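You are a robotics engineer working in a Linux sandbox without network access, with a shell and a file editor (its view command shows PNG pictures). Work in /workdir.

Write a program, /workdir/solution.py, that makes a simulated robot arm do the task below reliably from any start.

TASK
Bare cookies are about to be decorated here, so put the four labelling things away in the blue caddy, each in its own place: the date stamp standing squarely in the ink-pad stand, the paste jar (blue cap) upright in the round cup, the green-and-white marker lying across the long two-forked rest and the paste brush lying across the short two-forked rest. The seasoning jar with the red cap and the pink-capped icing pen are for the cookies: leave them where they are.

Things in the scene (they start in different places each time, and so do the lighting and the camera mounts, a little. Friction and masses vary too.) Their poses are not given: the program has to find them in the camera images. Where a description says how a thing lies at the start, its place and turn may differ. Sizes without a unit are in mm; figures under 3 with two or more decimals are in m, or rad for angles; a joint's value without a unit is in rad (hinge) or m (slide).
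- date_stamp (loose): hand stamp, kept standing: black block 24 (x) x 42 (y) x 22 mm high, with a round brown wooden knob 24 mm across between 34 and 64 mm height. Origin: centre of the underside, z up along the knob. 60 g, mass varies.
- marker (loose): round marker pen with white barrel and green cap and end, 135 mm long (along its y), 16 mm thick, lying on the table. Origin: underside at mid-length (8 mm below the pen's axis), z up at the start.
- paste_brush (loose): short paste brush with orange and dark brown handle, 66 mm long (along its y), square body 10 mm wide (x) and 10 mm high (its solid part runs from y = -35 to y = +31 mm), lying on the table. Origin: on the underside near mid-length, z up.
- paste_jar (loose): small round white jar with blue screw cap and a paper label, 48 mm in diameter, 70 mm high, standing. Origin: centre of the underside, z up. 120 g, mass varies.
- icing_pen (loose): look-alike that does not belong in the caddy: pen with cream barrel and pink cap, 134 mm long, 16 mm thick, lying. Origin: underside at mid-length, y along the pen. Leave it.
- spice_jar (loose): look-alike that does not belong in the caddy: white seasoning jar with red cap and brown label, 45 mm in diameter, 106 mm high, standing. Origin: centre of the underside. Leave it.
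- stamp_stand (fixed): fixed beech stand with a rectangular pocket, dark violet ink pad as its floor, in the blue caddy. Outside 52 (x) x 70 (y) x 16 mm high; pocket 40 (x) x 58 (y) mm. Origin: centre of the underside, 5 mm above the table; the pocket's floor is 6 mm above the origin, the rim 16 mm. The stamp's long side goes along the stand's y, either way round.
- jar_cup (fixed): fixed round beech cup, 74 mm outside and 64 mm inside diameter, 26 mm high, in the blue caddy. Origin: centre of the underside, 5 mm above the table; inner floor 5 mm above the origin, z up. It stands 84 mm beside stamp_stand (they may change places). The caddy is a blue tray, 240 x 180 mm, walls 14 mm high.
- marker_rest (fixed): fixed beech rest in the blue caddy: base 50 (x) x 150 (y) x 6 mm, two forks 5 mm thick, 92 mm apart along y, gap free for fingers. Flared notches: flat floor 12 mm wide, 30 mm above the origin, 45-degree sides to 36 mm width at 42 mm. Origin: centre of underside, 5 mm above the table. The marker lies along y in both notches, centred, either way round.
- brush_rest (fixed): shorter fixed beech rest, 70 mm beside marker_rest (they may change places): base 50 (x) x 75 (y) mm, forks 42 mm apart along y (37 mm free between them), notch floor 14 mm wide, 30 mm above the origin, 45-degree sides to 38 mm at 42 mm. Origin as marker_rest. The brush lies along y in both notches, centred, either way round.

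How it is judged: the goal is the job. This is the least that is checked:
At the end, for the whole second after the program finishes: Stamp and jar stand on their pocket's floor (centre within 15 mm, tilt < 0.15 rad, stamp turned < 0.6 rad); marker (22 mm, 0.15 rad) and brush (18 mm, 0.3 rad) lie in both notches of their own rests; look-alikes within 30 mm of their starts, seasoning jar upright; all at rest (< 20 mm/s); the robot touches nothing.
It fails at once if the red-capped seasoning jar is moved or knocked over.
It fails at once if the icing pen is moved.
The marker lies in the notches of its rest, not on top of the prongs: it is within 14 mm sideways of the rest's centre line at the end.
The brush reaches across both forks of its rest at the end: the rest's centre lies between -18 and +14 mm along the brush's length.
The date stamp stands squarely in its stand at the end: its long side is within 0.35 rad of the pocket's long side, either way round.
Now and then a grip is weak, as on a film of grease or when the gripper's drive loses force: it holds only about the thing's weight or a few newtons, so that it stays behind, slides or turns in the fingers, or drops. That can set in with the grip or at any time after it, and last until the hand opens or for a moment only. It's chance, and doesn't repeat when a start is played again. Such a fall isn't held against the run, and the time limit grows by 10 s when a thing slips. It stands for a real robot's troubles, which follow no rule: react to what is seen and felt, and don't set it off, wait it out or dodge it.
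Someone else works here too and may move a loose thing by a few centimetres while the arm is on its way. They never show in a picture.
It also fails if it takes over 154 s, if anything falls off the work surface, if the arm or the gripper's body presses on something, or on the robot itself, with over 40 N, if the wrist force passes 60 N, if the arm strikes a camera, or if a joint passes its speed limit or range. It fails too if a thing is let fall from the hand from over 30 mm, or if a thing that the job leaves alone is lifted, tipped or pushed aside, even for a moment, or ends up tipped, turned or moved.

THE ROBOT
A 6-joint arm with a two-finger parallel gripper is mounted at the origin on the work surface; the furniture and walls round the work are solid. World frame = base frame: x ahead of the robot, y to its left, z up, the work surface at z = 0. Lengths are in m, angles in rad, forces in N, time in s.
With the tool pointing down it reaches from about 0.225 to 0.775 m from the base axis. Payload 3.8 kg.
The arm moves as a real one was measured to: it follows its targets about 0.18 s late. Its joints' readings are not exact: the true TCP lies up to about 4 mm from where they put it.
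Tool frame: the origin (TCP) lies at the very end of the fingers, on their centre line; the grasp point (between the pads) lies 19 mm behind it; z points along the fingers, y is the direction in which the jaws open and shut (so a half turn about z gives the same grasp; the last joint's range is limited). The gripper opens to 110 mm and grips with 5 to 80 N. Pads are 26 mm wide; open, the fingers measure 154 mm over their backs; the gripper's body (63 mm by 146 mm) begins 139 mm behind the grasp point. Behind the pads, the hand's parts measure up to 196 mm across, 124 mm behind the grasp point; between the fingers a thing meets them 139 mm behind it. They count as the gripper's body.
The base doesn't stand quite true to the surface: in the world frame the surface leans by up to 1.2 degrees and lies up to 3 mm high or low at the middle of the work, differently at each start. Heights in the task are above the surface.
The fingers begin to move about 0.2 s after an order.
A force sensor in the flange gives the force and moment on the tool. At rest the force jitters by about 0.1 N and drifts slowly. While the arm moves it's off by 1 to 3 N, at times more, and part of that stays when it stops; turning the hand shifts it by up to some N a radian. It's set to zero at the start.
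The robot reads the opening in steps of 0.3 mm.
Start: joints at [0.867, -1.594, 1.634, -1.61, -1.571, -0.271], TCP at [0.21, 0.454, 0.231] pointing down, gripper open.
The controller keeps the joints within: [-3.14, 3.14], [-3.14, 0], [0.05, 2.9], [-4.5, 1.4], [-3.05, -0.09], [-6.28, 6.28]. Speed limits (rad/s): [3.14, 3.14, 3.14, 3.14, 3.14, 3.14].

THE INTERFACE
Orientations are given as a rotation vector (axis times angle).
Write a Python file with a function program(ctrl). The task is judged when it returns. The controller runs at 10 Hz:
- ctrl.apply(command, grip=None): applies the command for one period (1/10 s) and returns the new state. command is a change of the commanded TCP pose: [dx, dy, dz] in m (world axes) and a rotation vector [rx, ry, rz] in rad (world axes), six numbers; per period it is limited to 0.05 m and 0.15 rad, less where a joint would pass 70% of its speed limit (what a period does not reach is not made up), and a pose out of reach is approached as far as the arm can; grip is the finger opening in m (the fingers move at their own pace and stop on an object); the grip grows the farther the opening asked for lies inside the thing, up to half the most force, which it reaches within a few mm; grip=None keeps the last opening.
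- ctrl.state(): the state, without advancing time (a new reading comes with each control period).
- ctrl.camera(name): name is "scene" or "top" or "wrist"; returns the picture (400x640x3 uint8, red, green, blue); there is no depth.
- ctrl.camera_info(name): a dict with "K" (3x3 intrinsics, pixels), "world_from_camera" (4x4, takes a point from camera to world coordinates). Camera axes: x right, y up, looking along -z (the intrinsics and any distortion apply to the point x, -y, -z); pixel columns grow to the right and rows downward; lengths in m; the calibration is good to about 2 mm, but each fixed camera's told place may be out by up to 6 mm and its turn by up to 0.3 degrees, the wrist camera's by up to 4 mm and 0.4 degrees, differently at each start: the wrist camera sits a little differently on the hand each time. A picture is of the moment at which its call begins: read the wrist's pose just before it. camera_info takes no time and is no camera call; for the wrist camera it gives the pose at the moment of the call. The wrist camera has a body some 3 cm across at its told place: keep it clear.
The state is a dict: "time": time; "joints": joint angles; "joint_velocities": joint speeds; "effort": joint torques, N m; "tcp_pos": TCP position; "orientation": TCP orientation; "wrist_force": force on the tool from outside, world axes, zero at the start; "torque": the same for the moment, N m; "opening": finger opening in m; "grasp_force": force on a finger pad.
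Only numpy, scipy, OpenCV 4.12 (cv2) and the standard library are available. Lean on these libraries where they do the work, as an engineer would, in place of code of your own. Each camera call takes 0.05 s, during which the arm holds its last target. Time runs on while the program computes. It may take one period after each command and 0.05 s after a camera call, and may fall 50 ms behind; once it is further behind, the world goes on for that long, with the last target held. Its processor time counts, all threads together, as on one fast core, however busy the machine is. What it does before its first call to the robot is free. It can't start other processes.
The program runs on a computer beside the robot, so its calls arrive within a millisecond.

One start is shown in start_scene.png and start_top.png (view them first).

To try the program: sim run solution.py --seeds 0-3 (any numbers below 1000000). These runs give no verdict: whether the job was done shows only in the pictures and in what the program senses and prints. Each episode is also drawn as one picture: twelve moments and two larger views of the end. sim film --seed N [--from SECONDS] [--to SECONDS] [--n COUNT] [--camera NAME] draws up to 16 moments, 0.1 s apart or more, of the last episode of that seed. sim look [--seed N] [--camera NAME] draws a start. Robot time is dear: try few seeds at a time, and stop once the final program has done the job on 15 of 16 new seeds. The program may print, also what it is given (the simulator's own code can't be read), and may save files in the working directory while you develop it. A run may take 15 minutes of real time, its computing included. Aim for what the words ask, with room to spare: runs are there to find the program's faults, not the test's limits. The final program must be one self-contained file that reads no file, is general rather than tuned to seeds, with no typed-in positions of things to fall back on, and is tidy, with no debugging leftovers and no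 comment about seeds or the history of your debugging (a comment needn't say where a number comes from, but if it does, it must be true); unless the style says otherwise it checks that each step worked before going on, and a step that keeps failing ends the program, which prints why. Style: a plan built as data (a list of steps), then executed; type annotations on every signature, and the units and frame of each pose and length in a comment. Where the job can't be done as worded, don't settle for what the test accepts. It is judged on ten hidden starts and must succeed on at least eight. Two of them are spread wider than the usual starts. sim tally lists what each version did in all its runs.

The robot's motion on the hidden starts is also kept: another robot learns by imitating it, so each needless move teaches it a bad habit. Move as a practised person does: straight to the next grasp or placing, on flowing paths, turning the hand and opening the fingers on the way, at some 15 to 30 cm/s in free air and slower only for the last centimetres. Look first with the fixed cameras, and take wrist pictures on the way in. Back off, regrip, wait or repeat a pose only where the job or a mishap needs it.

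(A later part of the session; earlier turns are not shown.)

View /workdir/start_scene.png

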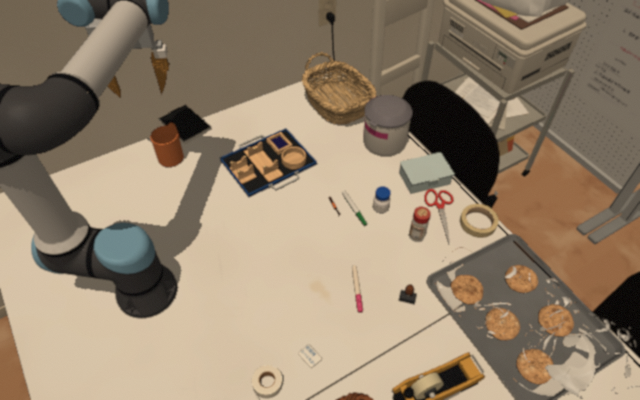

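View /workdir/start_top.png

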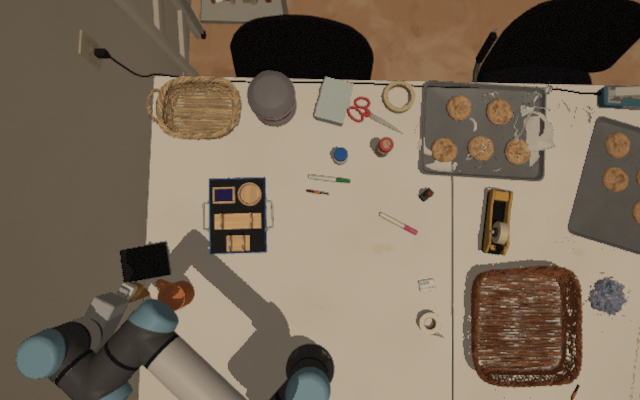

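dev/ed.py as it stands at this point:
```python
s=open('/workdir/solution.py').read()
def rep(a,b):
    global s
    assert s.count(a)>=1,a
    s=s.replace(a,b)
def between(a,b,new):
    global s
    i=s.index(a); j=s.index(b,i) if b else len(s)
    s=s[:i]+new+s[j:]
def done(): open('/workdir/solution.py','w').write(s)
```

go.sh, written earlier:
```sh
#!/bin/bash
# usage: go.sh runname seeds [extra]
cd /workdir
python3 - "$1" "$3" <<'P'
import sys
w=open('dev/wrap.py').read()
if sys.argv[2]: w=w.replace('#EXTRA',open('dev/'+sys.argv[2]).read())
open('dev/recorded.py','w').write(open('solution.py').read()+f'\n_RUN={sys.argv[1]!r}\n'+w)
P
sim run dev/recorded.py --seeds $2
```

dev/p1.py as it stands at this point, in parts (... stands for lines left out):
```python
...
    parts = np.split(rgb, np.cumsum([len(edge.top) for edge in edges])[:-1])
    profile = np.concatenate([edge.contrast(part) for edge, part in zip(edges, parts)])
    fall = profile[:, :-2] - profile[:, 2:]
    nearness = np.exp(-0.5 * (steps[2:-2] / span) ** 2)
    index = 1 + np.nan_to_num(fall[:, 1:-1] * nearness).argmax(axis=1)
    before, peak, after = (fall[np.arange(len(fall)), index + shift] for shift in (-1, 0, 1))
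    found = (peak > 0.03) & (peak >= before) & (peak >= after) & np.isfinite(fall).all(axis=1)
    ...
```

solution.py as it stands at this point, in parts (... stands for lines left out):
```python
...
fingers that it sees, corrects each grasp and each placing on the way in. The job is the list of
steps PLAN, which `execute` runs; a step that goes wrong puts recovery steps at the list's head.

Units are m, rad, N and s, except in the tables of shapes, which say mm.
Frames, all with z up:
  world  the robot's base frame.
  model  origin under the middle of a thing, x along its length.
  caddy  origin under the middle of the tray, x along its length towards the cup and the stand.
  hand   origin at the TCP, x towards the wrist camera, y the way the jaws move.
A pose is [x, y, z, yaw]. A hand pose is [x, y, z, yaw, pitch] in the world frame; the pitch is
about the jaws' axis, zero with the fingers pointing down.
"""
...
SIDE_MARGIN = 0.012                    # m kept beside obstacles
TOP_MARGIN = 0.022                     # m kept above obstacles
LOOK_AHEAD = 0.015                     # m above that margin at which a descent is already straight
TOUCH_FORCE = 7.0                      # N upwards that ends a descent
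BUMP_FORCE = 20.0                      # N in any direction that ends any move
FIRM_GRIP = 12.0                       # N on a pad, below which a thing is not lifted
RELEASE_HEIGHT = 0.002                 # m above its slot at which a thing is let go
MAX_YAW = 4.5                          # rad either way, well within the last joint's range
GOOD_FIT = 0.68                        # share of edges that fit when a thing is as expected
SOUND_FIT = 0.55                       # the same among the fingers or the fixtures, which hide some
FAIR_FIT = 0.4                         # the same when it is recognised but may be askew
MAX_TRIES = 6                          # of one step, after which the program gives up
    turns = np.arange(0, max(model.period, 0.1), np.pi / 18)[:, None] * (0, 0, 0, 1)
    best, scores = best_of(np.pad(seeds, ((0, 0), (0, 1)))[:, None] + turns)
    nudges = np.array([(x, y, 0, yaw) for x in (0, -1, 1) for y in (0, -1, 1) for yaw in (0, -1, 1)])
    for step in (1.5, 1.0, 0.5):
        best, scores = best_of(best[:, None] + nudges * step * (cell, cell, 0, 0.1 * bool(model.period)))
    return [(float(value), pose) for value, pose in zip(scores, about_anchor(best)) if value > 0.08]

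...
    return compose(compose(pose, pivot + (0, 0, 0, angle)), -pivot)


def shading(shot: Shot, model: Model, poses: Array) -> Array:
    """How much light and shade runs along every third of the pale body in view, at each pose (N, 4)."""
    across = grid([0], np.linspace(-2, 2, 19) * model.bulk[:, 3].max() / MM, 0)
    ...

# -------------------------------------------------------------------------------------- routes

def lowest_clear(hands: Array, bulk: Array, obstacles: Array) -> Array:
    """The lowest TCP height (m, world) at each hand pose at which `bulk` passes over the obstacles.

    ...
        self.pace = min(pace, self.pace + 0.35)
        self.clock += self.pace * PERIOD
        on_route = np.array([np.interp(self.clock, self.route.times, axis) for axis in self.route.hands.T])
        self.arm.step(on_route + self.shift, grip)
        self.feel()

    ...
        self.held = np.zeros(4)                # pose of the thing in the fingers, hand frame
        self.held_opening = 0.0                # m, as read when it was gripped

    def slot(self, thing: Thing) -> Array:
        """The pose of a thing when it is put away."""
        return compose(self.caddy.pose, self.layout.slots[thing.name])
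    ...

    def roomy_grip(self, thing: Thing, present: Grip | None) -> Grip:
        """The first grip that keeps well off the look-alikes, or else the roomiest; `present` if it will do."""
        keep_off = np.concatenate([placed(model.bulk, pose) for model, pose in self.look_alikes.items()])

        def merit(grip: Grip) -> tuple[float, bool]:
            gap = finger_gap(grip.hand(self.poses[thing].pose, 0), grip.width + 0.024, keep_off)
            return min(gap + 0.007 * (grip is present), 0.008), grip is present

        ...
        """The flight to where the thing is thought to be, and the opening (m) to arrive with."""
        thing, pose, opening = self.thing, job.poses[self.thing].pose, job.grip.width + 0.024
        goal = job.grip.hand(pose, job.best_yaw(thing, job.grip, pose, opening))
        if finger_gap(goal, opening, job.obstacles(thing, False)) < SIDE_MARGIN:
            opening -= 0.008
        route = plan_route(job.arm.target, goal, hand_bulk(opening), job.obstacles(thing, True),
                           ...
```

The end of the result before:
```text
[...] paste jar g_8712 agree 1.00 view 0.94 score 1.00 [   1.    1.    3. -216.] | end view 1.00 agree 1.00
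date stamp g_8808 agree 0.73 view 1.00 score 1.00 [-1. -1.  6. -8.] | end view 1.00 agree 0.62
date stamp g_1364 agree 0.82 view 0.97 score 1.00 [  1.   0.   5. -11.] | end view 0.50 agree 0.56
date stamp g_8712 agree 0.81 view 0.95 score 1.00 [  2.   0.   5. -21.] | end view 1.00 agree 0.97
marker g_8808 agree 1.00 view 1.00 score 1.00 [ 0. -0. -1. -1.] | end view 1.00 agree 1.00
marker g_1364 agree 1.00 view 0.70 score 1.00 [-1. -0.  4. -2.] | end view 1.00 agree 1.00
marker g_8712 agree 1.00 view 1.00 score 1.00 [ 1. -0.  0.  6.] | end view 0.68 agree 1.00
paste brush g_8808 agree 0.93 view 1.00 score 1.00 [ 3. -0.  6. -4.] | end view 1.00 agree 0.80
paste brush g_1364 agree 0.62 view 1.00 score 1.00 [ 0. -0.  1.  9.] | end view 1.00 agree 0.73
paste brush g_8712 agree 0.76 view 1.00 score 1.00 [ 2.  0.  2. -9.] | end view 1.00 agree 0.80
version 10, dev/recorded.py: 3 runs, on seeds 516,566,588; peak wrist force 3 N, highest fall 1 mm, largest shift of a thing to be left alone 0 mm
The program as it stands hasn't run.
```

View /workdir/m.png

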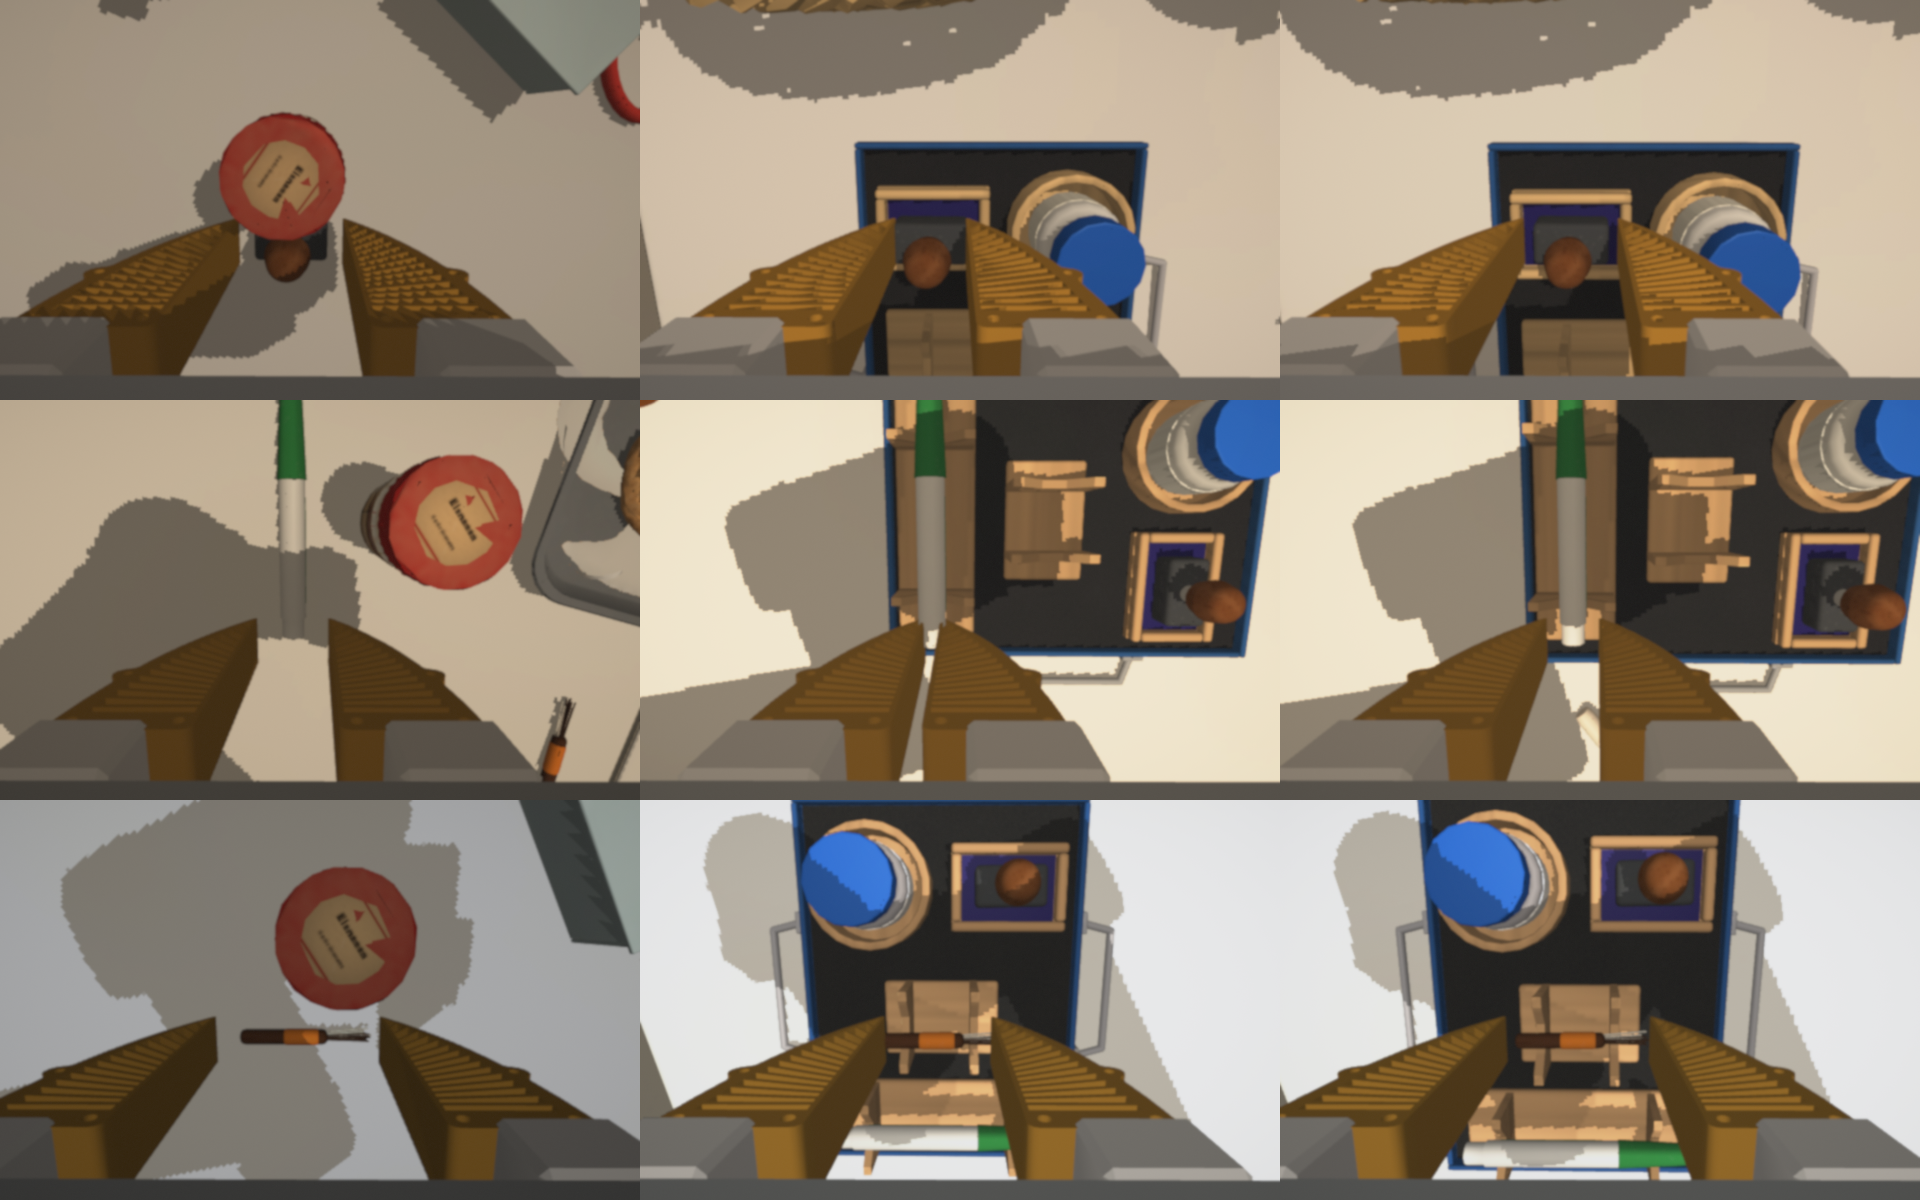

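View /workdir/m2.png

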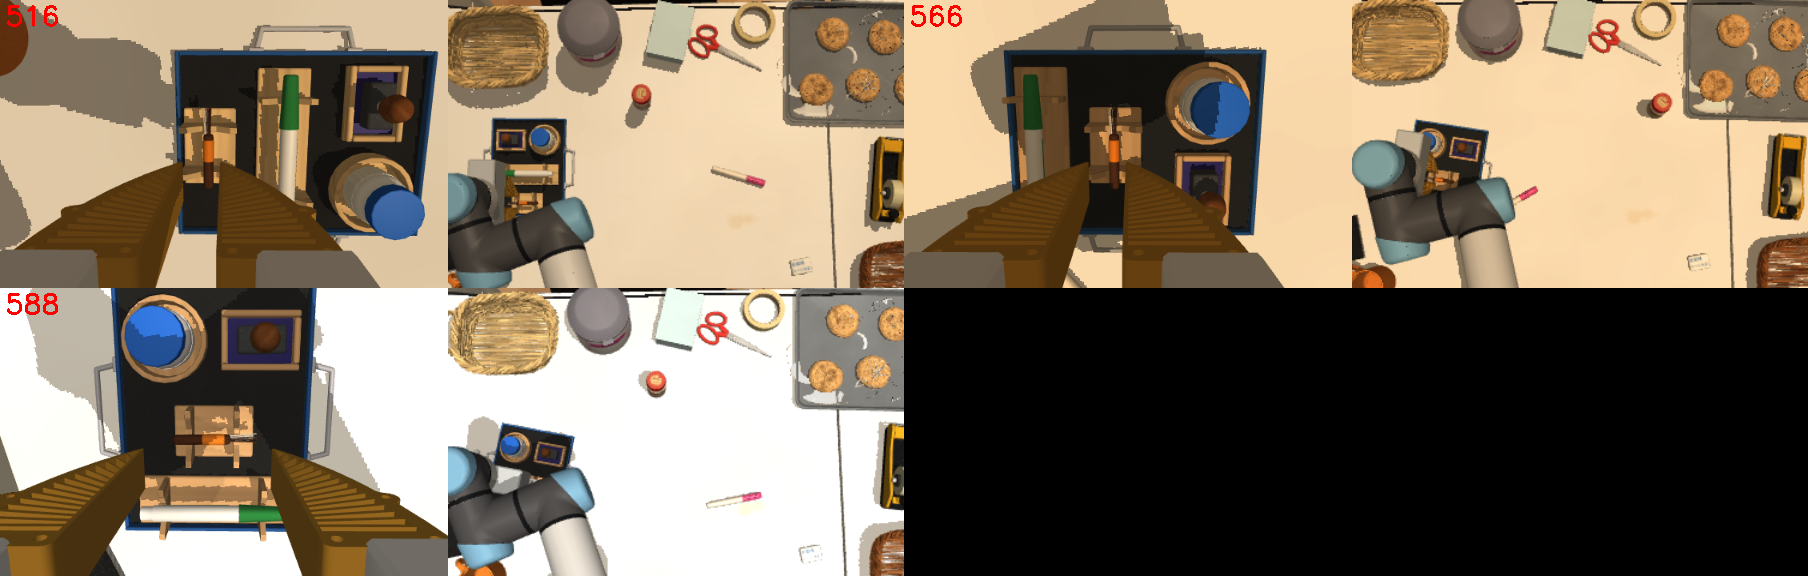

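```bash
cd /workdir/dev && python3 - <<'E'
from ed import *
rep('SOUND_FIT = 0.55 ','SOUND_FIT = 0.5  ')
rep('''        keep_off = np.concatenate([placed(model.bulk, pose) for model, pose in self.look_alikes.items()])

''','''
''')
rep('grip.width + 0.024, keep_off)','grip.width + 0.024, self.keep_off)')
rep('''    def slot(self, thing''','''    @property
    def keep_off(self) -> Array:
        """The look-alikes as columns [x, y, top, radius] (m)."""
        return np.concatenate([placed(model.bulk, pose) for model, pose in self.look_alikes.items()])

    def slot(self, thing''')
rep('''        if finger_gap(goal, opening, job.obstacles(thing, False))''','''        x, y, top = transform(invert(goal), job.keep_off[:, :3]).T
        if job.grip.period == np.pi and ((top > 0.05) & (x > 0) & (x < 0.075) & (np.abs(y) < 0.035)).any():
            other_side = replace(job.grip, turn=goal[3] - pose[3] + np.pi, period=2 * np.pi)
            goal[3] = job.best_yaw(thing, other_side, pose, opening)  # a look-alike would block the view
        if finger_gap(goal, opening, job.obstacles(thing, False))''')
done()
E
cd ..; wc -l solution.py; awk 'length>104{print FILENAME": "FNR": "length}' solution.py | wc -l; python3 -m pyflakes solution.py; python3 -m black --version; awk 'length>104{print FNR": "$0}' solution.py
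```

```bash
cd /workdir; sed -n '/^class Failure/,$p' solution.py
```

```text
1460 solution.py
32
377:     return Layout(model, {name: np.append(np.multiply(at, MM), np.pi / 2) for name, at in places.items()})
380: LAYOUTS = [make_layout(stand_y, *rests) for stand_y in (-42, 42) for rests in ((-87.5, -17.5), (-17.5, -87.5))]
457:     fingers = [np.concatenate([grid([-14.5, 14.5], side * (opening / MM / 2 + np.array([-0.5, thickness])), z)
470:     """The least gap (m) between the fingers, at a hand pose and an opening (m), and columns (m, world)."""
588:         best, scores = best_of(best[:, None] + nudges * step * (cell, cell, 0, 0.1 * bool(model.period)))
609:     poses = np.array([swung(model, pose, way + angle) for way in (0, np.pi) for angle in (0, -0.06, 0.06)])
663:     index = 1 + np.where(peaks, fall[:, 1:-1] * np.exp(-0.5 * (steps[2:-2] / span) ** 2), 0).argmax(axis=1)
670:     return Crossings(np.where(foot_shows, foot, top), start + np.where(found, offset, 0)[:, None] * normals,
685:     doubt = np.clip(2 * np.sqrt(prior.covariance[0, 0] + 0.1 * prior.covariance[2, 2]), 0.004, 0.012)  # m
759:         error = least_squares(lambda e: np.r_[found.residuals(corrected(e), origin, span / 3), e / doubt],
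791:     spacing = np.clip(0.02 * (along[-2] - along[1]) / (np.abs(goal - start)[3:].max() + 1e-6), MM, 0.004)
825:     return Route(hands, np.r_[0, np.cumsum(2 * lengths / (speed[:-1] + speed[1:]))], left, rise, descent)
840:     for extra, sweep in ((0, 0.16), (0.015, 0.16), (0.015, 0.09), (0.03, 0.09), (0.03, 0.04), (0.05, 0.01)):
842:         heights = [rise, max(cruise, rise + bow * (rise > start[2])), max(cruise, descent + bow * landing), descent]
929:         smear = np.linalg.norm((self.target - self.pose) * (1, 1, 0.3, 0.1, 0.3))  # m; it grows with speed
983:         on_route = np.array([np.interp(self.clock, self.route.times, axis) for axis in self.route.hands.T])
990:         if self.risen and (np.linalg.norm(push) > BUMP_FORCE or (self.entering and push[2] > TOUCH_FORCE)):
1068:         standing += [(self.stances[thing].model, seen.pose, 0.035 * (thing not in {target, *self.stowed}))
1070:         return np.concatenate([placed(model.bulk, pose) + (0, 0, 0, extra) for model, pose, extra in standing])
1083:         gaps = (np.linalg.norm(points[..., None, :] - near[:, :2], axis=-1) - near[:, 2]).min(axis=(1, 2))
1090:         """The first grip that keeps well off the look-alikes, or else the roomiest; `present` if it will do."""
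1103:         return self.roomy_yaw(thing, hand[:3], grid([0], np.array([-1, 1]) * (opening / MM / 2 + 30), 0))
1138:             job.poses[thing] = roughly(np.r_[place, job.origins[thing][2], job.arm.pose[3] + job.held[3]])
1202:         job.held = np.array([x, 0, np.clip(z, -2 * job.grip.tcp[2], -0.002), turned(-job.grip.turn, yaw, np.pi)])
1209:         return 0.03 * (self.thing in job.origins and job.is_by_caddy(job.poses[self.thing].pose[None, :2])[0])
1216:         if job.grip.period == np.pi and ((top > 0.05) & (x > 0) & (x < 0.075) & (np.abs(y) < 0.035)).any():
1218:             goal[3] = job.best_yaw(thing, other_side, pose, opening)  # a look-alike would block the view
1252:                     flight.entering or not flight.stays_clear(hand_bulk(opening), job.obstacles(thing, True))):
1303:                     print(f"At {now:.1f} s the {thing.name} had slid {slide / MM:.0f} mm in the fingers.")
1319:         return np.r_[hand_bulk(job.grip.width), placed(self.thing.upright.model.bulk * (1, 1, 0, 1), job.held)]
1342:         flight = Flight(arm, plan_route(arm.target, goal, bulk, job.obstacles(thing, False), creep=0.01))
1388:         options = [(stance, observe(shot, stance.model, roughly(np.r_[pose[:2], z, pose[3]], 0.004), 0.2))
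python3.13: No module named black
```

```text
class Failure(Exception):
    """The job cannot go on."""


class Mishap(Exception):
    """Something went wrong with a thing that finding it anew may put right."""

    def __init__(self, thing: Thing, what: str) -> None:
        super().__init__(f"the {thing.name} {what}")
        self.thing = thing


class Job:
    """What is known about the scene. All poses are in the world frame, but for `held`."""

    def __init__(self, arm: Arm) -> None:
        self.arm = arm
        self.layout = LAYOUTS[0]
        self.caddy = roughly(np.zeros(4))
        self.poses: dict[Thing, Estimate] = {}
        self.stances = {thing: thing.upright for thing in THINGS}
        self.origins: dict[Thing, Array] = {}  # the pose from which each was first picked up
        self.stowed: set[Thing] = set()
        self.look_alikes: dict[Model, Array] = {}
        self.clutter = np.empty((0, 2))        # m
        self.grip = JAR.upright.grips[0]       # the one in use
        self.held = np.zeros(4)                # pose of the thing in the fingers, hand frame
        self.held_opening = 0.0                # m, as read when it was gripped

    @property
    def keep_off(self) -> Array:
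        """The look-alikes as columns [x, y, top, radius] (m)."""
        return np.concatenate([placed(model.bulk, pose) for model, pose in self.look_alikes.items()])

    def slot(self, thing: Thing) -> Array:
        """The pose of a thing when it is put away."""
        return compose(self.caddy.pose, self.layout.slots[thing.name])

    def is_in_slot(self, thing: Thing, seen: Fit) -> bool:
        """Whether the thing is seen level and as good as in its slot."""
        x, y, z, yaw = compose(invert(self.slot(thing)), seen.estimate.pose)
        near = (np.abs([x, y, wrap(yaw, np.pi)]) < thing.tolerance).all() and abs(z) < 0.012
        return bool(near and seen.agreement > SOUND_FIT)

    def is_by_caddy(self, points: Array) -> Array:
        """Whether points (N, 2; m) lie in the caddy or close beside it."""
        local = transform(invert(self.caddy.pose), np.pad(points, ((0, 0), (0, 1))))
        return (np.abs(local[:, :2]) < (0.15, 0.13)).all(axis=1)

    def obstacles(self, target: Thing, with_target: bool) -> Array:
        """What stands on the surface, as columns [x, y, top, radius] (m).

        Things yet to be fetched count as wider, since somebody may have moved them.
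        """
        standing = [(self.layout.model, self.caddy.pose, 0.0)]
        standing += [(model, pose, 0.0) for model, pose in self.look_alikes.items()]
        standing += [(self.stances[thing].model, seen.pose, 0.035 * (thing not in {target, *self.stowed}))
                     for thing, seen in self.poses.items() if with_target or thing is not target]
        return np.concatenate([placed(model.bulk, pose) + (0, 0, 0, extra) for model, pose, extra in standing])

    def roomy_yaw(self, thing: Thing, tcp: Array, outline: Array) -> float:
        """The yaw (rad), near the present one, that leaves room round a hand with its TCP at `tcp` (m).

        `outline` is the points (N, 3; m, hand frame) of the hand and arm that need the room.
        """
        now = self.arm.target[3]
        yaws = np.clip(now + np.linspace(-np.pi, np.pi, 49), -MAX_YAW, MAX_YAW)
        points = transform(np.c_[np.tile(tcp, (len(yaws), 1)), yaws], outline)[..., :2]
        obstacles = self.obstacles(thing, with_target=False)
        tall = obstacles[obstacles[:, 2] > tcp[2] + 0.015]
        near = np.r_[tall[:, [0, 1, 3]], np.pad(self.clutter, ((0, 0), (0, 1)))]
        gaps = (np.linalg.norm(points[..., None, :] - near[:, :2], axis=-1) - near[:, 2]).min(axis=(1, 2))
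        radii = np.linalg.norm(points, axis=-1)
        overreach = np.maximum(radii - ARM_REACH[1] + 0.05, ARM_REACH[0] + 0.1 - radii).max(axis=1)
        cramp = np.maximum(0.05 - gaps, 0) + np.maximum(overreach, 0)
        return float(yaws[np.argmin(np.abs(yaws - now) + 100 * cramp)])

    def roomy_grip(self, thing: Thing, present: Grip | None) -> Grip:
        """The first grip that keeps well off the look-alikes, or else the roomiest; `present` if it will do."""

        def merit(grip: Grip) -> tuple[float, bool]:
            gap = finger_gap(grip.hand(self.poses[thing].pose, 0), grip.width + 0.024, self.keep_off)
            return min(gap + 0.007 * (grip is present), 0.008), grip is present

        return max(self.stances[thing].grips, key=merit)

    def best_yaw(self, thing: Thing, grip: Grip, pose: Array, opening: float) -> float:
        """The hand's yaw (rad) for a thing at a world pose, with the fingers at an opening (m)."""
        hand = grip.hand(pose, self.arm.target[3])
        if grip.period:
            return hand[3] - grip.period * np.sign(hand[3]) * (abs(hand[3]) > MAX_YAW)
        return self.roomy_yaw(thing, hand[:3], grid([0], np.array([-1, 1]) * (opening / MM / 2 + 30), 0))

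    def wrist_shot(self) -> Shot:
        """A wrist picture measured in the world frame, with the look-alikes' colours blanked out."""
        shot, frame = self.arm.hand_shot()
        return shot.moved(frame).without([transform(pose, box_round(model.patches[0].points, 0.012))
                                          for model, pose in self.look_alikes.items()])

    def track_caddy(self, shot: Shot) -> None:
        """Update the caddy's pose from a wrist picture, if it shows enough of it.

        The arm's own error changes from place to place, so earlier pictures count for little.
        """
        result = fit(shot, self.layout.model, self.caddy.loosened(0.006, 0.001, 0.005))
        if result.in_view > 0.2 and result.agreement > GOOD_FIT:
            self.caddy = result.estimate


def close_fingers(arm: Arm, width: float) -> bool:
    """Shut the fingers; gives whether they stopped on something of about this width (m)."""
    start, still = arm.opening, 0
    for _ in range(12):
        before = arm.opening
        arm.hold(1, 0.0)
        still = still + 1 if before - arm.opening < MM and arm.opening < start - 0.003 else 0
        if arm.state["grasp_force"] > 20 or still > 1:
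            break
    return max(0.002, width - 0.014) < arm.opening < width + 0.005  # the pads give by some mm


def check_grip(job: Job, thing: Thing) -> None:
    """Raise a Mishap if the fingers have shut, and note where the thing will have come down."""
    if job.arm.opening < 0.5 * job.held_opening and job.arm.state["grasp_force"] < 2:
        place, before = job.arm.pose[:2], job.poses[thing].pose
        if np.linalg.norm(place - before[:2]) > 0.02:
            job.poses[thing] = roughly(np.r_[place, job.origins[thing][2], job.arm.pose[3] + job.held[3]])
        raise Mishap(thing, "slipped out of the fingers")


def open_fingers(arm: Arm, opening: float) -> None:
    """Open the fingers to an opening (m) and wait for them."""
    for _ in range(10):
        arm.hold(1, opening)
        if arm.opening > opening - 0.004:
            return
    raise Failure("the fingers do not open")


class Step(Protocol):
    def run(self, job: Job) -> list[Step]:
        """Do the step and check it. Gives any steps to do next; raises Mishap or Failure."""


@dataclass(frozen=True)
class Survey:
    """Find everything with the fixed cameras, and calibrate the wrist camera on the fingers."""

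    def run(self, job: Job) -> list[Step]:
        arm = job.arm
        top, scene, wrist = (arm.fixed_shot(name) for name in ("top", "scene", "wrist"))
        mount = calibrate_mount(wrist.moved(np.linalg.inv(arm.frame)), arm.opening)
        if mount is None:
            raise Failure("the wrist camera does not show the fingers")
        arm.blank = replace(wrist, camera=mount)

        def required(name: str, model: Model) -> Array:
            pose = locate(top, scene, model, 0.08)
            if pose is None:
                raise Failure(f"the {name} is nowhere to be seen")
            return pose

        job.layout = max(LAYOUTS, key=lambda layout: max(
            (value for value, _ in search(top, layout.model, WORK_MIDDLE, WORK_REACH)), default=0))
        job.caddy = roughly(required("caddy", job.layout.model), turn=0.03)
        job.poses = {thing: roughly(required(thing.name, thing.upright.model)) for thing in THINGS}
        job.look_alikes = {model: required(name, model) for name, model in LOOK_ALIKES.items()}
        clutter = find_clutter(top)
        job.clutter = clutter[~job.is_by_caddy(clutter)]
        return []


@dataclass(frozen=True)
class Pick:
    """Fly to a thing, correcting the aim by wrist pictures, and grip it."""
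    thing: Thing

    def run(self, job: Job) -> list[Step]:
        arm, thing = job.arm, self.thing
        flight = self.approach(job)
        flight.finish()
        if flight.touched:
            if arm.pose[2] > flight.goal[2] + 0.012 + self.creep(job):
                raise Mishap(thing, "could not be reached: the fingers met something")
            arm.step(arm.target + (0, 0, 0.002, 0, 0))
        if not close_fingers(arm, job.grip.width):
            raise Mishap(thing, "was not gripped")
        if arm.state["grasp_force"] < FIRM_GRIP:
            raise Mishap(thing, "is gripped too weakly")
        x, _, z, yaw = compose(invert(arm.pose), job.poses[thing].pose)
        job.held = np.array([x, 0, np.clip(z, -2 * job.grip.tcp[2], -0.002), turned(-job.grip.turn, yaw, np.pi)])
        job.held_opening = arm.opening
        job.origins.setdefault(thing, job.poses[thing].pose)
        return []

    def creep(self, job: Job) -> float:
        """How far (m) to feel the way down: what has fallen into the caddy may lie at any height."""
        return 0.03 * (self.thing in job.origins and job.is_by_caddy(job.poses[self.thing].pose[None, :2])[0])

    def set_out(self, job: Job) -> tuple[Flight, float]:
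        """The flight to where the thing is thought to be, and the opening (m) to arrive with."""
        thing, pose, opening = self.thing, job.poses[self.thing].pose, job.grip.width + 0.024
        goal = job.grip.hand(pose, job.best_yaw(thing, job.grip, pose, opening))
        x, y, top = transform(invert(goal), job.keep_off[:, :3]).T
        if job.grip.period == np.pi and ((top > 0.05) & (x > 0) & (x < 0.075) & (np.abs(y) < 0.035)).any():
            other_side = replace(job.grip, turn=goal[3] - pose[3] + np.pi, period=2 * np.pi)
            goal[3] = job.best_yaw(thing, other_side, pose, opening)  # a look-alike would block the view
        if finger_gap(goal, opening, job.obstacles(thing, False)) < SIDE_MARGIN:
            opening -= 0.008
        route = plan_route(job.arm.target, goal, hand_bulk(opening), job.obstacles(thing, True),
                           creep=self.creep(job))
        return Flight(job.arm, route), opening

    def approach(self, job: Job) -> Flight:
        """Fly in, taking pictures whenever the thing is in view, up to the last millimetres."""
        arm, thing, model = job.arm, self.thing, job.stances[self.thing].model
        job.grip = job.roomy_grip(thing, None)
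        flight, opening = self.set_out(job)
        seen, last_picture, last_progress = False, -np.inf, arm.state["time"]
        deadline = last_progress + flight.route.times[-1] + 8
        while not flight.touched and (flight.left > 0.004 or not seen):
            left = flight.left
            flight.advance(opening if flight.risen else None, may_enter=seen)
            now, expected = arm.state["time"], job.poses[thing]
            last_progress = now if flight.left < left else last_progress
            if now - last_progress > 1.2 or now > deadline:
                raise Mishap(thing, "is not where it was")
            if (not flight.risen or flight.left > 0.24 or now - last_picture < (0.3 if seen else 0.2)
                    or arm.view_of(model, expected.pose) < 0.55):
                continue
            last_picture = now
            result = observe(job.wrist_shot(), model, expected.loosened(0.0015, 0.0007, 0.02), 0.09)
            elsewhere = np.linalg.norm(result.estimate.pose[:2] - expected.pose[:2]) > 0.02
            if result.agreement < (GOOD_FIT if seen or elsewhere else FAIR_FIT):
                continue
            seen, job.poses[thing] = True, result.estimate
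            grip = job.roomy_grip(thing, job.grip)
            goal = grip.hand(result.estimate.pose, flight.goal[3])
            jump, flight.goal = np.linalg.norm(goal[:2] - flight.goal[:2]), goal
            if grip is not job.grip or jump > 0.008 and (
                    flight.entering or not flight.stays_clear(hand_bulk(opening), job.obstacles(thing, True))):
                job.grip = grip
                arm.brake()
                flight, opening = self.set_out(job)
        return flight


@dataclass(frozen=True)
class Place:
    """Carry the held thing to its slot, correcting the aim by wrist pictures, and let it go."""
    thing: Thing

    def run(self, job: Job) -> list[Step]:
        arm, thing = job.arm, self.thing
        opening = job.grip.width + 0.014
        self.carry(job, opening).finish()
        open_fingers(arm, opening)
        expected = roughly(compose(arm.pose, job.held), 0.004, 0.002, 0.05)
        shot = job.wrist_shot()
        job.track_caddy(shot)
        result = confirm(shot, thing.upright.model, expected)
        job.poses[thing] = result.estimate if result.agreement > FAIR_FIT else expected
        if not job.is_in_slot(thing, result):
            raise Mishap(thing, "is not seen in its place")
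        job.stowed.add(thing)
        return []

    def carry(self, job: Job, opening: float) -> Flight:
        """Fly to the slot, where the fingers will go to an opening (m), and watch the grip."""
        arm, thing = job.arm, self.thing
        start, obstacles = arm.target, job.obstacles(thing, False)
        tall = bool(thing.fallen)  # such a thing can slide far and still be in the fingers
        gripped_at = self.seen_height(job, arm.hand_shot()[0]) if tall else np.nan
        either_way = replace(job.grip, period=min(job.grip.period, np.pi))
        goal = self.goal(job, job.best_yaw(thing, either_way, job.slot(thing), opening))
        flight = Flight(arm, plan_route(start, goal, self.bulk(job), obstacles, lift=0.04 * tall))
        lifted, last_picture = not tall, -np.inf
        while not flight.done:
            flight.advance()
            check_grip(job, thing)
            now, rise = arm.state["time"], arm.pose[2] - start[2]
            if not lifted and rise > 0.009:
                lifted, last_picture = True, now
                if gripped_at - self.seen_height(job, arm.hand_shot()[0]) > 0.6 * rise:
                    Flight(arm, plan_route(arm.pose, start, self.bulk(job), obstacles)).finish()
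                    raise Mishap(thing, "stayed behind in a weak grip")
            elif flight.risen and 0.004 < flight.left < 0.24 and now - last_picture > 0.3:
                last_picture = now
                shot, frame = arm.hand_shot()
                slide = gripped_at - self.seen_height(job, shot) if tall else 0
                if slide > 0.006:
                    print(f"At {now:.1f} s the {thing.name} had slid {slide / MM:.0f} mm in the fingers.")
                    job.held, gripped_at = job.held - (0, 0, slide, 0), gripped_at - slide
                own = thing.upright.model.bulk
                box = transform(job.held, box_round(own[:, :3], own[:, 3].max()))
                job.track_caddy(shot.without([box]).moved(frame))
                flight.goal = self.goal(job, flight.goal[3])
        return flight

    def goal(self, job: Job, near_yaw: float) -> Array:
        """The hand pose at which to let go, turned least from a yaw (rad)."""
        slot = job.slot(self.thing) + (0, 0, RELEASE_HEIGHT, 0)
        yaw = turned(slot[3] + job.grip.turn, near_yaw, min(job.grip.period, np.pi))
        return np.append(compose(np.append(slot[:3], yaw), -job.held * (1, 1, 1, 0)), 0)

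    def bulk(self, job: Job) -> Array:
        """The fingers and the held thing as columns [x, y, underside, radius] (m, hand frame)."""
        return np.r_[hand_bulk(job.grip.width), placed(self.thing.upright.model.bulk * (1, 1, 0, 1), job.held)]

    def seen_height(self, job: Job, shot: Shot) -> float:
        """The held thing's height (m, hand frame) in a shot in that frame; NaN if it is unclear."""
        result = fit(shot, self.thing.upright.model, roughly(job.held, 0.0004, 0.02, 0.01))
        return result.estimate.pose[2] if result.agreement > SOUND_FIT else np.nan


@dataclass(frozen=True)
class StandUp:
    """Swing the fallen thing that is held upright, and stand it on the open surface."""
    thing: Thing

    def run(self, job: Job) -> list[Step]:
        arm, thing, grip, base = job.arm, self.thing, job.grip, job.stances[self.thing].base
        spot = job.poses[thing].pose[:3]
        if job.is_by_caddy(spot[None, :2])[0]:
            spot = job.origins[thing][:3]
        swing = -1.4  # rad; from the tilt that is left it settles by itself
        tcp = Rotation.from_euler("Y", swing).apply(grip.tcp - base) + (0, 0, base[2] * np.cos(swing))
        yaw = job.roomy_yaw(thing, spot + (0, 0, 0.07), grid([-60, -150, -300], [-70, 70], 0))
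        goal = np.r_[transform(np.append(spot, yaw), tcp[None])[0], yaw, grip.pitch + swing]
        bulk = np.r_[hand_bulk(grip.width), columns(grid([0], [0], -55), 55)]
        flight = Flight(arm, plan_route(arm.target, goal, bulk, job.obstacles(thing, False), creep=0.01))
        while not flight.done:
            flight.advance()
            check_grip(job, thing)
        flight.finish()
        open_fingers(arm, grip.width + 0.024)
        job.stances[thing], job.poses[thing] = thing.upright, roughly(np.append(spot, yaw))
        return [Find(thing)]


@dataclass(frozen=True)
class Find:
    """Look for a thing anew, first from where the hand is, and give the steps that it now needs."""
    thing: Thing

    def run(self, job: Job) -> list[Step]:
        arm, thing = job.arm, self.thing
        job.stowed.discard(thing)
        opening = max(arm.opening, job.grip.width + 0.016)
        arm.brake(opening)
        open_fingers(arm, opening)
        stance, seen = self.look(job)
        if seen.agreement < GOOD_FIT or seen.in_view < 0.8 or abs(arm.target[4]) > 0.1:
            for lookout in self.lookouts(job):
                route = plan_route(arm.target, lookout, hand_bulk(opening), job.obstacles(thing, True))
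                Flight(arm, route).finish()
                arm.resync()
                stance, seen = self.look(job)
                if seen.agreement > FAIR_FIT:
                    break
            else:
                raise Mishap(thing, "cannot be found")
        job.stances[thing], job.poses[thing] = stance, seen.estimate.loosened(0.002, 0.002, 0.05)
        if stance in thing.fallen:
            return [Pick(thing), StandUp(thing)]
        if not job.is_in_slot(thing, seen):
            return [Pick(thing), Place(thing)]
        job.stowed.add(thing)
        return []

    def look(self, job: Job) -> tuple[Stance, Fit]:
        """The stance and fit that a wrist picture bears out best near where the thing should be."""
        shot, pose = job.wrist_shot(), job.poses[self.thing].pose
        heights = [pose[2]]
        if job.is_by_caddy(pose[None, :2])[0]:
            heights = job.caddy.pose[2] + np.array([0.003, 0.018, 0.036])
        options = [(stance, observe(shot, stance.model, roughly(np.r_[pose[:2], z, pose[3]], 0.004), 0.2))
                   for stance in (self.thing.upright, *self.thing.fallen) for z in heights]
        return max(options, key=lambda option: option[1].agreement
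                   * score(shot, option[0].model.patches, option[1].estimate.pose))

    def lookouts(self, job: Job) -> Iterator[Array]:
        """Hand poses to look from: over the expected place, then where the fixed cameras suggest."""
        arm, thing = job.arm, self.thing

        def over(pose: Array, yaw: float) -> Array:
            return np.append(compose(np.r_[pose[:2], 0.15, yaw], (-0.04, 0, 0, 0)), 0)

        yield over(job.poses[thing].pose, arm.target[3])
        yield over(job.poses[thing].pose, arm.target[3] - np.copysign(2, arm.target[3]))
        top, scene = arm.fixed_shot("top"), arm.fixed_shot("scene")
        for stance in (thing.upright, *thing.fallen):
            pose = locate(top, scene, stance.model, 0.4)
            if pose is not None:
                job.poses[thing] = roughly(pose)
                yield over(pose, arm.target[3])


@dataclass(frozen=True)
class Withdraw:
    """Lift the hand clear, and check that nothing in view has left its place."""

    def run(self, job: Job) -> list[Step]:
        arm = job.arm
        path = np.linspace(arm.target, arm.target + (0, 0, 0.09, 0, 0), 20)
        Flight(arm, timed(path, 0.09, 0, None)).finish()
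        shot = job.wrist_shot()
        for thing in THINGS:
            result = confirm(shot, thing.upright.model, job.poses[thing].loosened(0.003, 0.003, 0.05))
            if result.in_view > 0.8 and result.agreement < 0.25:
                raise Mishap(thing, "has left its place")
        return []


PLAN: list[Step] = [
    Survey(),
    Pick(JAR), Place(JAR),
    Pick(STAMP), Place(STAMP),
    Pick(MARKER), Place(MARKER),
    Pick(BRUSH), Place(BRUSH),
    Withdraw(),
]


def execute(plan: list[Step], job: Job) -> None:
    """Run the steps in order. After a mishap, finding the thing takes the place of its steps."""
    pending, tries, trouble = list(plan), Counter(), "none"
    while pending:
        step = pending[0]
        tries[step] += 1
        if tries[step] > MAX_TRIES:
            raise Failure(f"{step} was tried {MAX_TRIES} times in vain; last trouble: {trouble}")
        try:
            pending = step.run(job) + pending[1:]
        except Mishap as mishap:
            trouble = str(mishap)
            print(f"At {job.arm.state['time']:.1f} s {trouble}.")
            pending = [Find(mishap.thing)] + [
                later for later in pending if getattr(later, "thing", None) is not mishap.thing]


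def program(ctrl: Any) -> None:
    cv2.setNumThreads(1)
    try:
        execute(PLAN, Job(Arm(ctrl)))
    except Failure as failure:
        print(f"Stopped: {failure}.")
    else:
        print("All four things are in their places.")
```

```bash
cd /workdir/dev && cp ../solution.py sol_v11.py && cat > e24.py <<'E'
from ed import *
rep('''TOUCH_FORCE =''','''PICK_ROOM = 0.024                      # m by which the fingers open wider than what they will grip
TIGHT_ROOM = 0.015                     # m, the same in cramped places and to let go
TOUCH_FORCE =''')
rep('grip.width + 0.024','grip.width + PICK_ROOM'); rep('job.grip.width + 0.014','job.grip.width + TIGHT_ROOM'); rep('job.grip.width + 0.016','job.grip.width + TIGHT_ROOM')
rep('''    return Layout(model, {name: np.append(np.multiply(at, MM), np.pi / 2) for name, at in places.items()})''',
'''    return Layout(model, {name: np.r_[np.multiply(at, MM), np.pi / 2] for name, at in places.items()})''')
rep('''for stand_y in (-42, 42) for rests in''','''
           for stand_y in (-42, 42) for rests in'''); rep('*rests) \n','*rests)\n')
rep('''    fingers = [np.concatenate([grid([-14.5, 14.5], side * (opening / MM / 2 + np.array([-0.5, thickness])), z)
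''','''    pad = opening / MM / 2
    fingers = [np.concatenate([grid([-14.5, 14.5], [side * (pad - 0.5), side * (pad + thickness)], z)
''')
rep('''"""The least gap (m) between the fingers, at a hand pose and an opening (m), and columns (m, world)."""''','''"""The least gap (m) from the fingers at a hand pose and opening (m) to columns (m, world)."""''')
rep('''    for step in (1.5, 1.0, 0.5):
        best, scores = best_of(best[:, None] + nudges * step * (cell, cell, 0, 0.1 * bool(model.period)))''','''    nudges = nudges * (cell, cell, 0, 0.1 * bool(model.period))
    for step in (1.5, 1.0, 0.5):
        best, scores = best_of(best[:, None] + nudges * step)''')
rep('''def shading(shot''','''def both_ways(model: Model, pose: Array, angles: Any) -> Array:
    """The pose swung by each of the angles (rad), and then its reverse likewise."""
    return np.array([swung(model, pose, way + angle) for way in (0, np.pi) for angle in angles])


def shading(shot''')
rep('''np.array([swung(model, pose, way + angle) for way in (0, np.pi) for angle in (0, -0.06, 0.06)])''','both_ways(model, pose, (0, -0.06, 0.06))')
rep('''np.array([swung(model, pose, way + angle)
                          for way in (0, np.pi) for angle in np.linspace(-0.24, 0.24, 17)])''','both_ways(model, pose, np.linspace(-0.24, 0.24, 17))')
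rep('''    index = 1 + np.where(peaks, fall[:, 1:-1] * np.exp(-0.5 * (steps[2:-2] / span) ** 2), 0).argmax(axis=1)''',
'''    nearness = np.exp(-0.5 * (steps[2:-2] / span) ** 2)
    index = 1 + np.where(peaks, fall[:, 1:-1] * nearness, 0).argmax(axis=1)''')
rep('''    return Crossings(np.where(foot_shows, foot, top), start + np.where(found, offset, 0)[:, None] * normals,
                     normals, weights * found, sought)''','''    pixels = start + np.where(found, offset, 0)[:, None] * normals
    return Crossings(np.where(foot_shows, foot, top), pixels, normals, weights * found, sought)''')
rep('''    doubt = np.clip(2 * np.sqrt(prior.covariance[0, 0] + 0.1 * prior.covariance[2, 2]), 0.004, 0.012)  # m
''','''    spread = np.sqrt(prior.covariance[0, 0] + 0.1 * prior.covariance[2, 2])  # m, across the view
    doubt = np.clip(2 * spread, 0.004, 0.012)  # m
''')
rep('''        error = least_squares(lambda e: np.r_[found.residuals(corrected(e), origin, span / 3), e / doubt],
                              error,''','''        error = least_squares(
            lambda e: np.r_[found.residuals(corrected(e), origin, span / 3), e / doubt],
            error,''')
rep('''    spacing = np.clip(0.02 * (along[-2] - along[1]) / (np.abs(goal - start)[3:].max() + 1e-6), MM, 0.004)''',
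'''    turn = np.abs(goal - start)[3:].max() + 1e-6
    spacing = np.clip(0.02 * (along[-2] - along[1]) / turn, MM, 0.004)  # m; finer where the hand turns''')
rep('''    return Route(hands, np.r_[0, np.cumsum(2 * lengths / (speed[:-1] + speed[1:]))], left, rise, descent)''',
'''    times = np.r_[0, np.cumsum(2 * lengths / (speed[:-1] + speed[1:]))]
    return Route(hands, times, left, rise, descent)''')
rep('''    for extra, sweep in ((0, 0.16), (0.015, 0.16), (0.015, 0.09), (0.03, 0.09), (0.03, 0.04), (0.05, 0.01)):''',
'''    for extra, sweep in ARCH_SHAPES:''')
rep('''def lowest_clear(''','''# (extra height, sweep) in m, from the lowest and roundest arch to the highest and squarest
ARCH_SHAPES = ((0, 0.16), (0.015, 0.16), (0.015, 0.09), (0.03, 0.09), (0.03, 0.04), (0.05, 0.01))


def lowest_clear(''')
rep('''        heights = [rise, max(cruise, rise + bow * (rise > start[2])), max(cruise, descent + bow * landing), descent]
        hands, up, down = arch(start, goal, np.array(heights), sweep)''','''        corners = max(cruise, rise + bow * (rise > start[2])), max(cruise, descent + bow * landing)
        hands, up, down = arch(start, goal, np.array([rise, *corners, descent]), sweep)''')
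rep('''        smear = np.linalg.norm((self.target - self.pose) * (1, 1, 0.3, 0.1, 0.3))  # m; it grows with speed
        shot = replace(self.fixed_shot("wrist"), camera=self.blank.camera, doubt=1 + smear / 0.008)''',
'''        lag = np.linalg.norm((self.target - self.pose) * (1, 1, 0.3, 0.1, 0.3))  # m; grows with speed
        shot = replace(self.fixed_shot("wrist"), camera=self.blank.camera, doubt=1 + lag / 0.008)''')
rep('''        on_route = np.array([np.interp(self.clock, self.route.times, axis) for axis in self.route.hands.T])''',
'''        on_route = [np.interp(self.clock, self.route.times, axis) for axis in self.route.hands.T]''')
rep('self.arm.step(on_route + self.shift, grip)','self.arm.step(self.shift + on_route, grip)')
rep('''        if self.risen and (np.linalg.norm(push) > BUMP_FORCE or (self.entering and push[2] > TOUCH_FORCE)):''',
'''        landed = self.entering and push[2] > TOUCH_FORCE
        if self.risen and (landed or np.linalg.norm(push) > BUMP_FORCE):''')
between('''        standing = [(self.layout.model''','''    def roomy_yaw''','''        standing = [placed(self.layout.model.bulk, self.caddy.pose), self.keep_off]
        for thing, seen in self.poses.items():
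            if with_target or thing is not target:
                wider = 0 if thing is target or thing in self.stowed else 0.035
                standing.append(placed(self.stances[thing].model.bulk, seen.pose) + (0, 0, 0, wider))
        return np.concatenate(standing)

''')
rep('''        gaps = (np.linalg.norm(points[..., None, :] - near[:, :2], axis=-1) - near[:, 2]).min(axis=(1, 2))
''','''        gaps = np.linalg.norm(points[..., None, :] - near[:, :2], axis=-1) - near[:, 2]
''')
rep('np.maximum(0.05 - gaps, 0)','np.maximum(0.05 - gaps.min(axis=(1, 2)), 0)')
rep('''        """The first grip that keeps well off the look-alikes, or else the roomiest; `present` if it will do."""

''','''        """The first grip that keeps well off the look-alikes, or else the roomiest.

        The `present` one is kept while it will do.
        """
        pose = self.poses[thing].pose

''')
rep('grip.hand(self.poses[thing].pose, 0)','grip.hand(pose, 0)')
rep('''        return self.roomy_yaw(thing, hand[:3], grid([0], np.array([-1, 1]) * (opening / MM / 2 + 30), 0))''',
'''        back = opening / MM / 2 + 30  # mm from the TCP to a finger's back
        return self.roomy_yaw(thing, hand[:3], grid([0], [-back, back], 0))''')
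rep('''        place, before = job.arm.pose[:2], job.poses[thing].pose
        if np.linalg.norm(place - before[:2]) > 0.02:
            job.poses[thing] = roughly(np.r_[place, job.origins[thing][2], job.arm.pose[3] + job.held[3]])''',
'''        x, y, _, yaw = compose(job.arm.pose, job.held)
        if np.linalg.norm(job.poses[thing].pose[:2] - (x, y)) > 0.02:
            job.poses[thing] = roughly(np.array([x, y, job.origins[thing][2], yaw]))''')
rep('''        job.held = np.array([x, 0, np.clip(z, -2 * job.grip.tcp[2], -0.002), turned(-job.grip.turn, yaw, np.pi)])''',
'''        z = np.clip(z, -2 * job.grip.tcp[2], -0.002)
        job.held = np.array([x, 0, z, turned(-job.grip.turn, yaw, np.pi)])  # the jaws centre and square it''')
rep("# the jaws centre and square it","# the jaws square it")
rep('''        return 0.03 * (self.thing in job.origins and job.is_by_caddy(job.poses[self.thing].pose[None, :2])[0])''',
'''        return 0.03 if self.thing in job.origins and job.lies_by_caddy(self.thing) else 0''')
rep('''    def obstacles(self''','''    def lies_by_caddy(self, thing: Thing) -> bool:
        return bool(self.is_by_caddy(self.poses[thing].pose[None, :2])[0])

    def obstacles(self''')
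rep('''        spot = job.poses[thing].pose[:3]
        if job.is_by_caddy(spot[None, :2])[0]:
            spot = job.origins[thing][:3]
''','''        spot = (job.origins[thing] if job.lies_by_caddy(thing) else job.poses[thing].pose)[:3]
''')
rep('if job.is_by_caddy(pose[None, :2])[0]:','if job.lies_by_caddy(self.thing):')
between('''        thing, pose, opening = self.thing''','''        route = plan_route(job.arm.target''','''        thing, grip, pose = self.thing, job.grip, job.poses[self.thing].pose
        opening = grip.width + PICK_ROOM
        goal = grip.hand(pose, job.best_yaw(thing, grip, pose, opening))
        x, y, top = transform(invert(goal), job.keep_off[:, :3]).T
        view_blocked = ((top > 0.05) & (x > 0) & (x < 0.075) & (np.abs(y) < 0.035)).any()
        if view_blocked and grip.period == np.pi:
            other_side = replace(grip, turn=goal[3] - pose[3] + np.pi, period=2 * np.pi)
            goal[3] = job.best_yaw(thing, other_side, pose, opening)
        if finger_gap(goal, opening, job.obstacles(thing, False)) < SIDE_MARGIN:
            opening = grip.width + TIGHT_ROOM
''')
between('''            now, expected = arm.state["time"]''','''@dataclass(frozen=True)
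class Place''','''            now = arm.state["time"]
            last_progress = now if flight.left < left else last_progress
            if now - last_progress > 1.2 or now > deadline:
                raise Mishap(thing, "is not where it was")
            if (not flight.risen or flight.left > 0.24 or now - last_picture < (0.3 if seen else 0.2)
                    or arm.view_of(model, job.poses[thing].pose) < 0.55):
                continue
            last_picture = now
            if self.sight(job, seen):
                seen = True
                if not self.steer(job, flight, opening):
                    arm.brake()
                    flight, opening = self.set_out(job)
        return flight

    def sight(self, job: Job, seen_before: bool) -> bool:
        """Update the thing's pose from a wrist picture; gives whether it showed well enough."""
        expected = job.poses[self.thing].loosened(0.0015, 0.0007, 0.02)
        result = observe(job.wrist_shot(), job.stances[self.thing].model, expected, 0.09)
        elsewhere = np.linalg.norm(result.estimate.pose[:2] - expected.pose[:2]) > 0.02
        if result.agreement < (GOOD_FIT if seen_before or elsewhere else FAIR_FIT):
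            return False
        job.poses[self.thing] = result.estimate
        return True

    def steer(self, job: Job, flight: Flight, opening: float) -> bool:
        """Aim the flight at the thing anew; gives whether its route still serves at this opening (m)."""
        before, job.grip = job.grip, job.roomy_grip(self.thing, job.grip)
        goal = job.grip.hand(job.poses[self.thing].pose, flight.goal[3])
        jump, flight.goal = np.linalg.norm(goal[:2] - flight.goal[:2]), goal
        if job.grip is not before:
            return False
        return jump < 0.008 or (not flight.entering and flight.stays_clear(
            hand_bulk(opening), job.obstacles(self.thing, True)))


''')
rep('''                    print(f"At {now:.1f} s the {thing.name} had slid {slide / MM:.0f} mm in the fingers.")''','''                    print(f"At {now:.1f} s the {thing.name} had slid down by {slide / MM:.0f} mm.")''')
rep('''        return np.r_[hand_bulk(job.grip.width), placed(self.thing.upright.model.bulk * (1, 1, 0, 1), job.held)]''',
'''        underside = self.thing.upright.model.bulk * (1, 1, 0, 1)
        return np.r_[hand_bulk(job.grip.width), placed(underside, job.held)]''')
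rep('''        flight = Flight(arm, plan_route(arm.target, goal, bulk, job.obstacles(thing, False), creep=0.01))''',
'''        route = plan_route(arm.target, goal, bulk, job.obstacles(thing, False), creep=0.01)
        flight = Flight(arm, route)''')
rep('''        options = [(stance, observe(shot, stance.model, roughly(np.r_[pose[:2], z, pose[3]], 0.004), 0.2))
                   for stance in (self.thing.upright, *self.thing.fallen) for z in heights]''',
'''        priors = [roughly(np.r_[pose[:2], z, pose[3]], 0.004) for z in heights]
        options = [(stance, observe(shot, stance.model, prior, 0.2))
                   for stance in (self.thing.upright, *self.thing.fallen) for prior in priors]''')
rep('''        if np.linalg.norm(job.poses[thing].pose[:2] - (x, y)) > 0.02:''','''        if np.linalg.norm(job.poses[thing].pose[:2] - (x, y)) > 0.02:''')
rep('''A pose is [x, y, z, yaw]. A hand pose''','''Columns are upright cylinders that stand in for a shape when clearances are worked out.
A pose is [x, y, z, yaw]. A hand pose''')
rep('''Units are m, rad, N and s, except in the tables of shapes, which say mm.''','''Units are m, rad, N and s, except where a comment or docstring says mm.''')
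done()
E
python3 e24.py; cd ..; awk 'length>104{print FNR": "$0}' solution.py; python3 -m pyflakes solution.py; python3 - <<'E'
import ast,re
src=open('/workdir/solution.py').read(); t=ast.parse(src)
for n in ast.walk(t):
    if isinstance(n,ast.FunctionDef):
        if n.returns is None or any(a.annotation is None for a in n.args.args if a.arg!='self'): print('untyped',n.name)
names=[n.name for n in ast.walk(t) if isinstance(n,(ast.FunctionDef,ast.ClassDef))]+[x.id for n in t.body if isinstance(n,ast.Assign) for x in ast.walk(n.targets[0]) if isinstance(x,ast.Name)]
print('unused',[n for n in set(names) if len(re.findall(r'\b'+n+r'\b',src))<2])
print([l for l in src.split('\n') if re.search(r'seed',l,re.I)])
E
cd dev; ./go.sh h 20 extra_drop.py
```

```text
1293:         """Aim the flight at the thing anew; gives whether its route still serves at this opening (m)."""
unused ['__repr__']
['    seeds = points[peaks][np.argsort(-promise[peaks])[:30]]', '    best, scores = best_of(np.pad(seeds, ((0, 0), (0, 1)))[:, None] + turns)']
seed 20: stopped at 7.22 s: the force at the wrist passed 60 N (7.22 s, 0.17 s of it while the program computed)
  peaks (forces smoothed over 0.04 s; joint_speed as a share of its limit): {'wrist_N': 62.46, 'joint_speed': 0.2}
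  printed:
    At 5.6 s the paste jar stayed behind in a weak grip.
    log h_2293
seed 20 drawn, picture: /workdir/pics/film_48_20.png
1 run
```

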